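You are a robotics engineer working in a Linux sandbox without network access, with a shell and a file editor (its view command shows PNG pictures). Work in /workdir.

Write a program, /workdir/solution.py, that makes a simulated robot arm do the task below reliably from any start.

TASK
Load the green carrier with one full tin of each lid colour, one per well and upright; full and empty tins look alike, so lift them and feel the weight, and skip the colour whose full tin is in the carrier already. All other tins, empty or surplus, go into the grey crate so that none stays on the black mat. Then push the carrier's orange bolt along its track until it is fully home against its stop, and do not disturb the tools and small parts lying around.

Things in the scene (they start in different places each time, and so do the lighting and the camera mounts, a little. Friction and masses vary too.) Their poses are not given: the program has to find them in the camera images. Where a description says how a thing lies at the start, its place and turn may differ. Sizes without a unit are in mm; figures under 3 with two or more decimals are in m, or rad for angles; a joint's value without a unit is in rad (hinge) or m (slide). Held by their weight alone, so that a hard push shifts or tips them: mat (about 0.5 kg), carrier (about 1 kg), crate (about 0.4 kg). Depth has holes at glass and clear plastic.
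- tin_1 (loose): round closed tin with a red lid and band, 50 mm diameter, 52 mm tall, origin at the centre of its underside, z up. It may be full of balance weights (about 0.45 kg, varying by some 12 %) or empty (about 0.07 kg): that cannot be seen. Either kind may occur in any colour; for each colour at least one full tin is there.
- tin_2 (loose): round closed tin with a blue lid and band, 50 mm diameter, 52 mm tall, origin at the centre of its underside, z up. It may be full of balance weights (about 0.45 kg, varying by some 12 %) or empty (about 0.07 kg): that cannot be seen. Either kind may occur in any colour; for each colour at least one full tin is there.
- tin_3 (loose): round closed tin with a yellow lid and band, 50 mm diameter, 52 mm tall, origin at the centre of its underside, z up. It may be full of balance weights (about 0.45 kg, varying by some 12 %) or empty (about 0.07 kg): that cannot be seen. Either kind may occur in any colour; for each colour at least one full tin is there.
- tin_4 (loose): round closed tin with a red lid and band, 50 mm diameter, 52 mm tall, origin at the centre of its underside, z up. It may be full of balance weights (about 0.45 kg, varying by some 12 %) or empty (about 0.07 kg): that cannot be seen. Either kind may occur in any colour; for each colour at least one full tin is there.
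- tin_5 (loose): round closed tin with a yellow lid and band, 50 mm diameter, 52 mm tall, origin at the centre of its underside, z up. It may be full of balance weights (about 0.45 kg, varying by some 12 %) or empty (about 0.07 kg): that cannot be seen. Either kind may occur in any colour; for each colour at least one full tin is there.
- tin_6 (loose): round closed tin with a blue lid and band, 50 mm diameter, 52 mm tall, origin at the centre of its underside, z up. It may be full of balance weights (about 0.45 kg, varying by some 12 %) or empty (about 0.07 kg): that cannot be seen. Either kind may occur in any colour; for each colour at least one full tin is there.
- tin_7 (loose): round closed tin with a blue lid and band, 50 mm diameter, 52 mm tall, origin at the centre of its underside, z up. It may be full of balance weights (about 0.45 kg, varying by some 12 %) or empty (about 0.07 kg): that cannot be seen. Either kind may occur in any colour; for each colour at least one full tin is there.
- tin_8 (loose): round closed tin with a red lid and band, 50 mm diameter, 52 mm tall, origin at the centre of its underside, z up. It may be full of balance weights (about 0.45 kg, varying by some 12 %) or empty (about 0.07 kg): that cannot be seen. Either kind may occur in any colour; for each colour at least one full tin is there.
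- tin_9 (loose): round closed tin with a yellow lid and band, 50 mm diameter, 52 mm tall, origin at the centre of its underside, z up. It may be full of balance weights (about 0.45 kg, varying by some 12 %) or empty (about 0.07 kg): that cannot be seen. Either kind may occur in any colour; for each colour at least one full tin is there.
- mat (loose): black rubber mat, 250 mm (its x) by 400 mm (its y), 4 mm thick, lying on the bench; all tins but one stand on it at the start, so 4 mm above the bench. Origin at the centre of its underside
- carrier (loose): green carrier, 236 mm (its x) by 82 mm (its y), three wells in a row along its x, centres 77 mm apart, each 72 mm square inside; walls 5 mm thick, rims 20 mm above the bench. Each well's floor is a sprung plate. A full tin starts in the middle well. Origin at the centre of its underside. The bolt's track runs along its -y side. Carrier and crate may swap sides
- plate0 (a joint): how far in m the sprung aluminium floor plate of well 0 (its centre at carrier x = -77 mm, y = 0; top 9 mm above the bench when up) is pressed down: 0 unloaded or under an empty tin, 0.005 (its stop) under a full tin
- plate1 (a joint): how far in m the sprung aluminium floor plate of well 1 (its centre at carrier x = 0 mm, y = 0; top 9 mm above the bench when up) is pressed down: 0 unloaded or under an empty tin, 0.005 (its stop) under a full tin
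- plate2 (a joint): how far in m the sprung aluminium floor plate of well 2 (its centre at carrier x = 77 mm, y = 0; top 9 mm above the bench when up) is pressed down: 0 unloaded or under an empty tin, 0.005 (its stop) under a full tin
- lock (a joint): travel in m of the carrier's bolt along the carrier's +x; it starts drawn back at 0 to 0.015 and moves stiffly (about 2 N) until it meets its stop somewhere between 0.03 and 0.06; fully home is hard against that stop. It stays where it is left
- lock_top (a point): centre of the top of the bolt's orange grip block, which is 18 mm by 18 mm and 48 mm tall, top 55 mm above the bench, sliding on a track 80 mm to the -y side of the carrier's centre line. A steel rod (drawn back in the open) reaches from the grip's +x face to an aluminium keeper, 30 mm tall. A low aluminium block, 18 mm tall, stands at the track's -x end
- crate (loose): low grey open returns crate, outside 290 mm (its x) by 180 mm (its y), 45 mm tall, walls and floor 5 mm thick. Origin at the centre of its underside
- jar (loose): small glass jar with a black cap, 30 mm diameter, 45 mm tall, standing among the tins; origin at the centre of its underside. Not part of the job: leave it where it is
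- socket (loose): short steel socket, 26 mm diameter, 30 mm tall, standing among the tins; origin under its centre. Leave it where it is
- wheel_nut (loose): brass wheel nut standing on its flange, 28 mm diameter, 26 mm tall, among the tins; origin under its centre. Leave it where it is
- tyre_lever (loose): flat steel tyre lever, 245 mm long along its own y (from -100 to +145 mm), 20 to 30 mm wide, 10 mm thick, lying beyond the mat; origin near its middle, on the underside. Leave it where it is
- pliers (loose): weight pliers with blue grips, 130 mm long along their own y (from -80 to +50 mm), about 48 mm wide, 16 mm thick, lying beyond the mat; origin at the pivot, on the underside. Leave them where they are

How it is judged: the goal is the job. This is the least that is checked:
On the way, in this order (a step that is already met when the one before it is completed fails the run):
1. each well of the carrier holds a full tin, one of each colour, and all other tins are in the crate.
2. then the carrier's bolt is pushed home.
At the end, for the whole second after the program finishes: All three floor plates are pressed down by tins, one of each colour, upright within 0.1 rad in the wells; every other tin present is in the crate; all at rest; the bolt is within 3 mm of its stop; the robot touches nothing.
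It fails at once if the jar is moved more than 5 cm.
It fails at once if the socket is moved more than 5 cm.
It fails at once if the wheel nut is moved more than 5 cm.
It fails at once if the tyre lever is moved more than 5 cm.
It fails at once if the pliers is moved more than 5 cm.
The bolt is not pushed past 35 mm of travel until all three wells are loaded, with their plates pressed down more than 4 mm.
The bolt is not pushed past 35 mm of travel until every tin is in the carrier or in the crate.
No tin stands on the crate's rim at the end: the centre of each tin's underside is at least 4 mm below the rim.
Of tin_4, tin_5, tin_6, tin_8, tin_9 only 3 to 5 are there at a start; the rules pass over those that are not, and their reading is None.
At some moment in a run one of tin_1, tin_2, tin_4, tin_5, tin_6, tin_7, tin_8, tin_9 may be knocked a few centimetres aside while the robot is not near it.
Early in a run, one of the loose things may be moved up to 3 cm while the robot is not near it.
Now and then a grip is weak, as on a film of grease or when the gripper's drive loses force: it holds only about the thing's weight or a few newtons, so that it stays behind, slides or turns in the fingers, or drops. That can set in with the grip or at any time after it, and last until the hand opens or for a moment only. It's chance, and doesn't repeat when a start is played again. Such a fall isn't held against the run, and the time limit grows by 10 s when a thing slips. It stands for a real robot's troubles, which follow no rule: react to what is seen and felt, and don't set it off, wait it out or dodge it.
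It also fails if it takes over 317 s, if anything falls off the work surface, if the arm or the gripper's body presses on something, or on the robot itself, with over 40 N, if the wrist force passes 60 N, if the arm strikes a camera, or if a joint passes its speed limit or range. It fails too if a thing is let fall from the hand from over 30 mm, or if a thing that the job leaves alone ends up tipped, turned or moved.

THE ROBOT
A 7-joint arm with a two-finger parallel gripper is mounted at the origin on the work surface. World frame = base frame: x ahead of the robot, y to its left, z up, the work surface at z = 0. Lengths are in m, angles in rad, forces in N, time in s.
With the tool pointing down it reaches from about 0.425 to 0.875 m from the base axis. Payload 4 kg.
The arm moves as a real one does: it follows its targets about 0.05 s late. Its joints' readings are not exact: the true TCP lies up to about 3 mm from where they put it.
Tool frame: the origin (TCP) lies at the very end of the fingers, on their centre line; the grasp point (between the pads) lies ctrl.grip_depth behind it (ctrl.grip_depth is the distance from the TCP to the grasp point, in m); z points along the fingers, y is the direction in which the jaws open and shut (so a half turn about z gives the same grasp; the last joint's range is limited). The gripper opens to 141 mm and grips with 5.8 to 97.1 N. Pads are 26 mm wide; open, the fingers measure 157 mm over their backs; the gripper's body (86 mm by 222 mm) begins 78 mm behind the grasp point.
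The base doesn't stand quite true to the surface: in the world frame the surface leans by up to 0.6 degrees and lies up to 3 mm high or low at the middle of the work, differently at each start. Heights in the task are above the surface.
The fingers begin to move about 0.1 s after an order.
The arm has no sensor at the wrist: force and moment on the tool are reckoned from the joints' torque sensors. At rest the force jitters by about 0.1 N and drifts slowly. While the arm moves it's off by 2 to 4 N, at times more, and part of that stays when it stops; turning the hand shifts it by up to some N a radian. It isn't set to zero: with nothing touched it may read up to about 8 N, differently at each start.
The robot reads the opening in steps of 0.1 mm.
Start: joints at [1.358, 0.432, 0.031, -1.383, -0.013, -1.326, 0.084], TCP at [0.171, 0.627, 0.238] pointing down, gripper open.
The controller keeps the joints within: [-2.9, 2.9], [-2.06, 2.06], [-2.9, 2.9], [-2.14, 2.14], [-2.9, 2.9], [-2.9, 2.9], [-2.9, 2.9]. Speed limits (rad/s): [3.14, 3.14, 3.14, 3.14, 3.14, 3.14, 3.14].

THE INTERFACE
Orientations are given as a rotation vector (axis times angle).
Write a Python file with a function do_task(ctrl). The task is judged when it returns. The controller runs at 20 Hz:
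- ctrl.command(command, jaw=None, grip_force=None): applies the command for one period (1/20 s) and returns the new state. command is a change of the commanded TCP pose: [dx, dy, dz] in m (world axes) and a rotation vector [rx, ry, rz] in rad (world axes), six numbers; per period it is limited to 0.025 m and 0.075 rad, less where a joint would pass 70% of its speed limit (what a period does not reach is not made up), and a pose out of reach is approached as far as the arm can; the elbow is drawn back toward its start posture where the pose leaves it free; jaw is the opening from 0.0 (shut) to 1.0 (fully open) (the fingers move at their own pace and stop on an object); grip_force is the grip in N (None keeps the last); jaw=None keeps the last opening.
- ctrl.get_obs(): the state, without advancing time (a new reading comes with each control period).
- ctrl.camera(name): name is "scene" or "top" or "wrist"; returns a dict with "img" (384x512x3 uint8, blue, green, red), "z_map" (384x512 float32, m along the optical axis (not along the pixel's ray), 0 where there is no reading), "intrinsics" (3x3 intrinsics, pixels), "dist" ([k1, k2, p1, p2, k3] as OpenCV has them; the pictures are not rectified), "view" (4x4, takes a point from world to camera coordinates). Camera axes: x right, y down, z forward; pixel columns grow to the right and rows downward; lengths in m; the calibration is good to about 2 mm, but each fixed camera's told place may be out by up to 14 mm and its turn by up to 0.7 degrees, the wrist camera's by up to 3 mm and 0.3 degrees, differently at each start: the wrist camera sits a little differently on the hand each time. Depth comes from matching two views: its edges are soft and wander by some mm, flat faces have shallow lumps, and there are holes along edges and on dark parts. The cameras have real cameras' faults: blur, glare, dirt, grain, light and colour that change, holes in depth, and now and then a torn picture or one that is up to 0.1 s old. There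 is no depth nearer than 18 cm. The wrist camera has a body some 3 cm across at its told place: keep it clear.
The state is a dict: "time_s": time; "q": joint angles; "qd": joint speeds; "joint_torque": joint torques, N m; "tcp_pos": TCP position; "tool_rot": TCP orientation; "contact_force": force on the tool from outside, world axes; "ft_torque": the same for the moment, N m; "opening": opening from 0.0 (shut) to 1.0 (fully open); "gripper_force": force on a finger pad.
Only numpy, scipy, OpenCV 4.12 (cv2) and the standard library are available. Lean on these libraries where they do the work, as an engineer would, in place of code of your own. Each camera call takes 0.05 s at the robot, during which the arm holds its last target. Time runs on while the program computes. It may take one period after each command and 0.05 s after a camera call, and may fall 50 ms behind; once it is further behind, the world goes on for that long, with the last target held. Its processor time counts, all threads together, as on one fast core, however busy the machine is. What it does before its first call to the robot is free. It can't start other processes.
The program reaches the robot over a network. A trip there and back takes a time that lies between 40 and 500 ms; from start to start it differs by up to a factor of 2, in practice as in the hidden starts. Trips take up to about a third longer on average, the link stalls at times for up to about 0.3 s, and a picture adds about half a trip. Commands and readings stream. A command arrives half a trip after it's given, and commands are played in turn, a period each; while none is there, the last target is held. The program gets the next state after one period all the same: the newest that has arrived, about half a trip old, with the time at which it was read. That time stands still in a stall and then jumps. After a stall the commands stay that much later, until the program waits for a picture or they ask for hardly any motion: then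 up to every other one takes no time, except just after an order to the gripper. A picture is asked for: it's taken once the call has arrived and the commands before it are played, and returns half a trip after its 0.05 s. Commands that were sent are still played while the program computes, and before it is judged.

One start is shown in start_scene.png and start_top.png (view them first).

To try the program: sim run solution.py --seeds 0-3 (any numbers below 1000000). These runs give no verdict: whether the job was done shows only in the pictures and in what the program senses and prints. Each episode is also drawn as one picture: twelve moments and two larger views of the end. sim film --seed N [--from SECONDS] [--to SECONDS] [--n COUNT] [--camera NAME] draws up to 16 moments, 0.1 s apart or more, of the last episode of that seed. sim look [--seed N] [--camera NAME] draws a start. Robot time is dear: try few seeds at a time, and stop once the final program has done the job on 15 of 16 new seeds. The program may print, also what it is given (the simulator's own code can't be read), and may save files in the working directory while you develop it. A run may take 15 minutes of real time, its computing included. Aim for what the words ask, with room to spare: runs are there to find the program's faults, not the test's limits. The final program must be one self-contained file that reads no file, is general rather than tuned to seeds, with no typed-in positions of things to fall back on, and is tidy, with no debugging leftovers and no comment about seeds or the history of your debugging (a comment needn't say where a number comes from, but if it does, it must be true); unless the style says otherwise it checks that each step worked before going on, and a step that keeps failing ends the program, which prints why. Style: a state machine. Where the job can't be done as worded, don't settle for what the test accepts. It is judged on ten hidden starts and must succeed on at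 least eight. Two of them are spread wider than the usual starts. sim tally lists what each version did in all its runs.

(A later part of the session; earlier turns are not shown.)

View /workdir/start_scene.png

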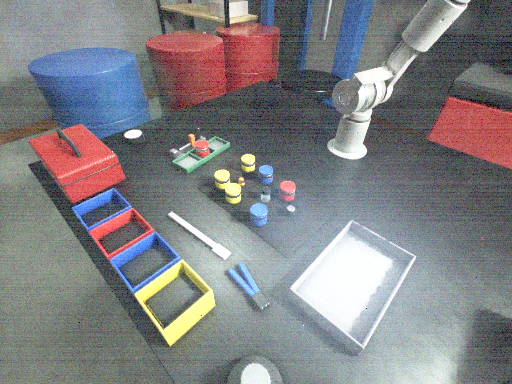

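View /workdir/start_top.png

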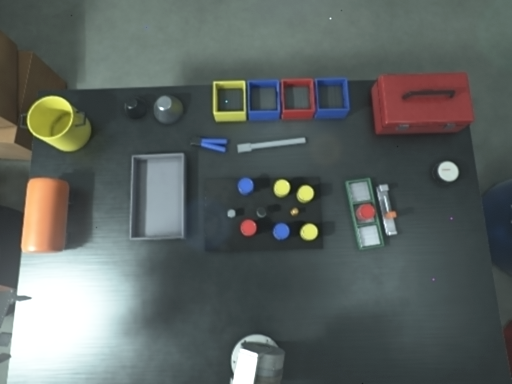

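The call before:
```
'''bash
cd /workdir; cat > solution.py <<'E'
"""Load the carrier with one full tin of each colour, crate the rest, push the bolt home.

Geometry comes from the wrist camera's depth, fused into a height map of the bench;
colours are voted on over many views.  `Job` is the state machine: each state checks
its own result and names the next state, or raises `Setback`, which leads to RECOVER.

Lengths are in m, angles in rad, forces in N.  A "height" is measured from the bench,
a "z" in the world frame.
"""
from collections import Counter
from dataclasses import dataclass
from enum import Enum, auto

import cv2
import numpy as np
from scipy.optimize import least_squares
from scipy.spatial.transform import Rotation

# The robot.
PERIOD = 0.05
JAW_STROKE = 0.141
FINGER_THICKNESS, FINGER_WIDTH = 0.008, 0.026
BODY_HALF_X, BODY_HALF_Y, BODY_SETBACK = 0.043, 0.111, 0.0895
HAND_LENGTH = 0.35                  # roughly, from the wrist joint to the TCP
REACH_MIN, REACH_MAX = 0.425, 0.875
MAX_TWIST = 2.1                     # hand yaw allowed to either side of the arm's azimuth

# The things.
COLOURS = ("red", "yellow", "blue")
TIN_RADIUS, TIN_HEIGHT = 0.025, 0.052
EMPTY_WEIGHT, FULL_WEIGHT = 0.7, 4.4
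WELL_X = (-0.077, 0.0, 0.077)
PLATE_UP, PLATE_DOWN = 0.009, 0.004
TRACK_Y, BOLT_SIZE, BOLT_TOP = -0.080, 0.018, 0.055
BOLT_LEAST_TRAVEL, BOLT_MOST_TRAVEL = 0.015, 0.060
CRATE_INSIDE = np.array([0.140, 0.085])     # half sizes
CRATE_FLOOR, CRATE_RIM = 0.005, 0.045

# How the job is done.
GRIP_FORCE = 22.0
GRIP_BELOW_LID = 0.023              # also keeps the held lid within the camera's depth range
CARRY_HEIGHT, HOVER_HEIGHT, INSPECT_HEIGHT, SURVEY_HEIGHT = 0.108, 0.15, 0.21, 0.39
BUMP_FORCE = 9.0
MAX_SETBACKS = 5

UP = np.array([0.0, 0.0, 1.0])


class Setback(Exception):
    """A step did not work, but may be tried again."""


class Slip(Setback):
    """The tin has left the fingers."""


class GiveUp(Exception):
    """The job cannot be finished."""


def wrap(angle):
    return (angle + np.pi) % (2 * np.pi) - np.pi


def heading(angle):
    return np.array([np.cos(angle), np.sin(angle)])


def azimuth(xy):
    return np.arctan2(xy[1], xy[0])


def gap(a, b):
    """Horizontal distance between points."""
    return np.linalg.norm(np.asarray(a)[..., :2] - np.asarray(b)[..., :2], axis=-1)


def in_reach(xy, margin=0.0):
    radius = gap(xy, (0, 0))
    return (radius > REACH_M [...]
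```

View /workdir/pics/a.png

```text
view 0.0402949640000001 0.011809584999999956 [ 0.005  -0.0099 -0.0017]
view 0.014760805000000099 0.009285843999999877 [ 0.0032 -0.0111 -0.0032]
view 0.012889724999999963 0.009670972999999972 [ 0.001  -0.0108 -0.0047]
0.003921531000000034
Blob(xy=array([0.493, 0.029]), top=np.float64(0.05507057011127472), level=np.True_, colour='red')
Blob(xy=array([ 0.549, -0.163]), top=np.float64(0.05520601570606232), level=np.True_, colour='red')
Blob(xy=array([0.565, 0.157]), top=np.float64(0.0548495888710022), level=np.True_, colour='red')
Blob(xy=array([ 0.629, -0.021]), top=np.float64(0.05489654988050461), level=np.True_, colour='blue')
Blob(xy=array([ 0.515, -0.081]), top=np.float64(0.05493959337472916), level=np.True_, colour='blue')
Blob(xy=array([ 0.655, -0.123]), top=np.float64(0.05493666678667068), level=np.True_, colour='yellow')
Blob(xy=array([0.609, 0.087]), top=np.float64(0.054728616029024124), level=np.True_, colour='blue')
Blob(xy=array([0.465, 0.405]), top=np.float64(0.05485929548740387), level=np.True_, colour='yellow')
Blob(xy=array([0.445, 0.111]), top=np.float64(0.05480969399213791), level=np.True_, colour='yellow')
True [0.4683 0.407 ] -0.13042405813804925 0.6444603 0.1617953110000001
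True [ 0.4632 -0.4509] -0.1035645136559902 0.6357088 0.16898469399999994
Tin(centre=array([0.4466, 0.1118, 0.0286]), axis=array([-0.0081,  0.0019,  1.    ]), colour=None) 0.007968293000000015 [ 0.0044 -0.0104 -0.0034]
   held 3302 (Tin(centre=array([-0.    , -0.    ,  0.0022]), axis=array([ 0.0001, -0.0035, -1.    ]), colour=None), np.float64(0.9933554817275747))
Tin(centre=array([0.4947, 0.0314, 0.0286]), axis=array([-0.0067,  0.0083,  0.9999]), colour=None) 0.00660942199999992 [ 0.0035 -0.0104 -0.0036]
   held 3345 (Tin(centre=array([ 0.    , -0.    ,  0.0024]), axis=array([ 0.0003, -0.005 , -1.    ]), colour=None), np.float64(1.0))
Tin(centre=array([ 0.516 , -0.0796,  0.0287]), axis=array([-0.0051,  0.0034,  1.    ]), colour=None) 0.006611711999999992 [ 0.0028 -0.0104 -0.004 ]
   held 3270 (Tin(centre=array([-0.    ,  0.    ,  0.0022]), axis=array([ 0.0003, -0.0007, -1.    ]), colour=None), np.float64(0.9908256880733946))
Tin(centre=array([ 0.5497, -0.1606,  0.0285]), axis=array([-0.0053,  0.0009,  1.    ]), colour=None) 0.0076392530000000125 [ 0.0012 -0.0111 -0.0036]
   held 3768 (Tin(centre=array([0.0011, 0.    , 0.007 ]), axis=array([-0.0127,  0.0019, -0.9999]), colour=None), np.float64(0.9872611464968153))
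view 0.01239226399999982 0.01161136500000004 [ 0.0041  0.0022 -0.0009]
view 0.010846574000000109 0.00930091299999991 [ 0.0022  0.0011 -0.0017]
view 0.011034694000000123 0.009562733999999962 [ 0.0001  0.0015 -0.0025]
0.0034933109999999434
Blob(xy=array([0.627, 0.009]), top=np.float64(0.055424968153238295), level=np.True_, colour='yellow')
Blob(xy=array([ 0.501, -0.089]), top=np.float64(0.05521428734064102), level=np.True_, colour='yellow')
Blob(xy=array([ 0.607, -0.077]), top=np.float64(0.055322210490703586), level=np.True_, colour='blue')
Blob(xy=array([ 0.631, -0.167]), top=np.float64(0.055163577944040296), level=np.True_, colour='blue')
Blob(xy=array([0.585, 0.125]), top=np.float64(0.05502349436283112), level=np.True_, colour='red')
Blob(xy=array([ 0.487, -0.189]), top=np.float64(0.05526423305273056), level=np.True_, colour='blue')
Blob(xy=array([0.483, 0.451]), top=np.float64(0.055209125578403476), level=np.True_, colour='yellow')
Blob(xy=array([0.457, 0.111]), top=np.float64(0.05497478470206261), level=np.True_, colour='red')
True [0.4807 0.4537] -0.11475035534574378 0.6751423 0.1661971339999999
True [ 0.5729 -0.428 ] -0.12696549059775514 0.7236362 0.17805106800000003
Tin(centre=array([0.4577, 0.1111, 0.0287]), axis=array([-0.0021,  0.0012,  1.    ]), colour=None) 0.008205262999999796 [ 0.0032  0.0017 -0.0011]
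   held 3242 (Tin(centre=array([0.    , 0.    , 0.0017]), axis=array([ 0.0051,  0.0052, -1.    ]), colour=None), np.float64(0.9969230769230769))
Tin(centre=array([ 0.487 , -0.1873,  0.0287]), axis=array([-0.0024, -0.0025,  1.    ]), colour=None) 0.007698132999999885 [ 0.0011 -0.     -0.0018]
   held 3195 (Tin(centre=array([0.    , 0.    , 0.0016]), axis=array([ 0.0047,  0.0079, -1.    ]), colour=None), np.float64(0.99375))
Tin(centre=array([ 0.5017, -0.0889,  0.0288]), axis=array([-0.0031,  0.0038,  1.    ]), colour=None) 0.008104794000000304 [ 0.0017  0.0012 -0.0014]
   held 3228 (Tin(centre=array([-0.0004,  0.    ,  0.0019]), axis=array([ 0.004 ,  0.0017, -1.    ]), colour=None), np.float64(0.9938080495356038))
Tin(centre=array([0.5851, 0.1278, 0.0288]), axis=array([-0.0037, -0.001 ,  1.    ]), colour=None) 0.007819553000000035 [ 0.0029  0.0019 -0.0009]
   held 3250 (Tin(centre=array([0.    , 0.    , 0.0019]), axis=array([ 0.0024,  0.0033, -1.    ]), colour=None), np.float64(0.9907692307692307))
view 0.011802694000000002 0.009998844000000062 [0.0005 0.0073 0.0037]
view 0.012194903999999784 0.009663954000000086 [-0.0013  0.0064  0.0053]
view 0.011580193999999988 0.009987003999999633 [-0.003   0.0066  0.0065]
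0.0037310009999997895
Blob(xy=array([ 0.487, -0.221]), top=np.float64(0.05521266981959343), level=np.True_, colour='blue')
Blob(xy=array([ 0.597, -0.209]), top=np.float64(0.05523120537400246), level=np.True_, colour='red')
Blob(xy=array([ 0.623, -0.093]), top=np.float64(0.05522765442728996), level=np.True_, colour=None)
Blob(xy=array([0.623, 0.107]), top=np.float64(0.0549041286110878), level=np.True_, colour='yellow')
Blob(xy=array([ 0.455, -0.025]), top=np.float64(0.05517646670341492), level=np.True_, colour='blue')
Blob(xy=array([ 0.593, -0.005]), top=np.float64(0.05508757084608078), level=np.True_, colour='red')
Blob(xy=array([ 0.481, -0.139]), top=np.float64(0.0551508292555809), level=np.True_, colour=None)
Blob(xy=array([0.501, 0.275]), top=np.float64(0.05492333993315697), level=np.True_, colour='red')
Blob(xy=array([0.469, 0.081]), top=np.float64(0.05474721863865852), level=np.True_, colour='blue')
True [0.5044 0.2742] -0.1380163835949305 0.63987577 0.166677124
True [ 0.4573 -0.4009] 0.06596493658192765 0.42888582 0.17688556800000033
Tin(centre=array([ 0.5935, -0.0053,  0.0287]), axis=array([ 0.0128, -0.0037,  0.9999]), colour=None) 0.008655043000000084 [-0.0009  0.0068  0.0053]
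```

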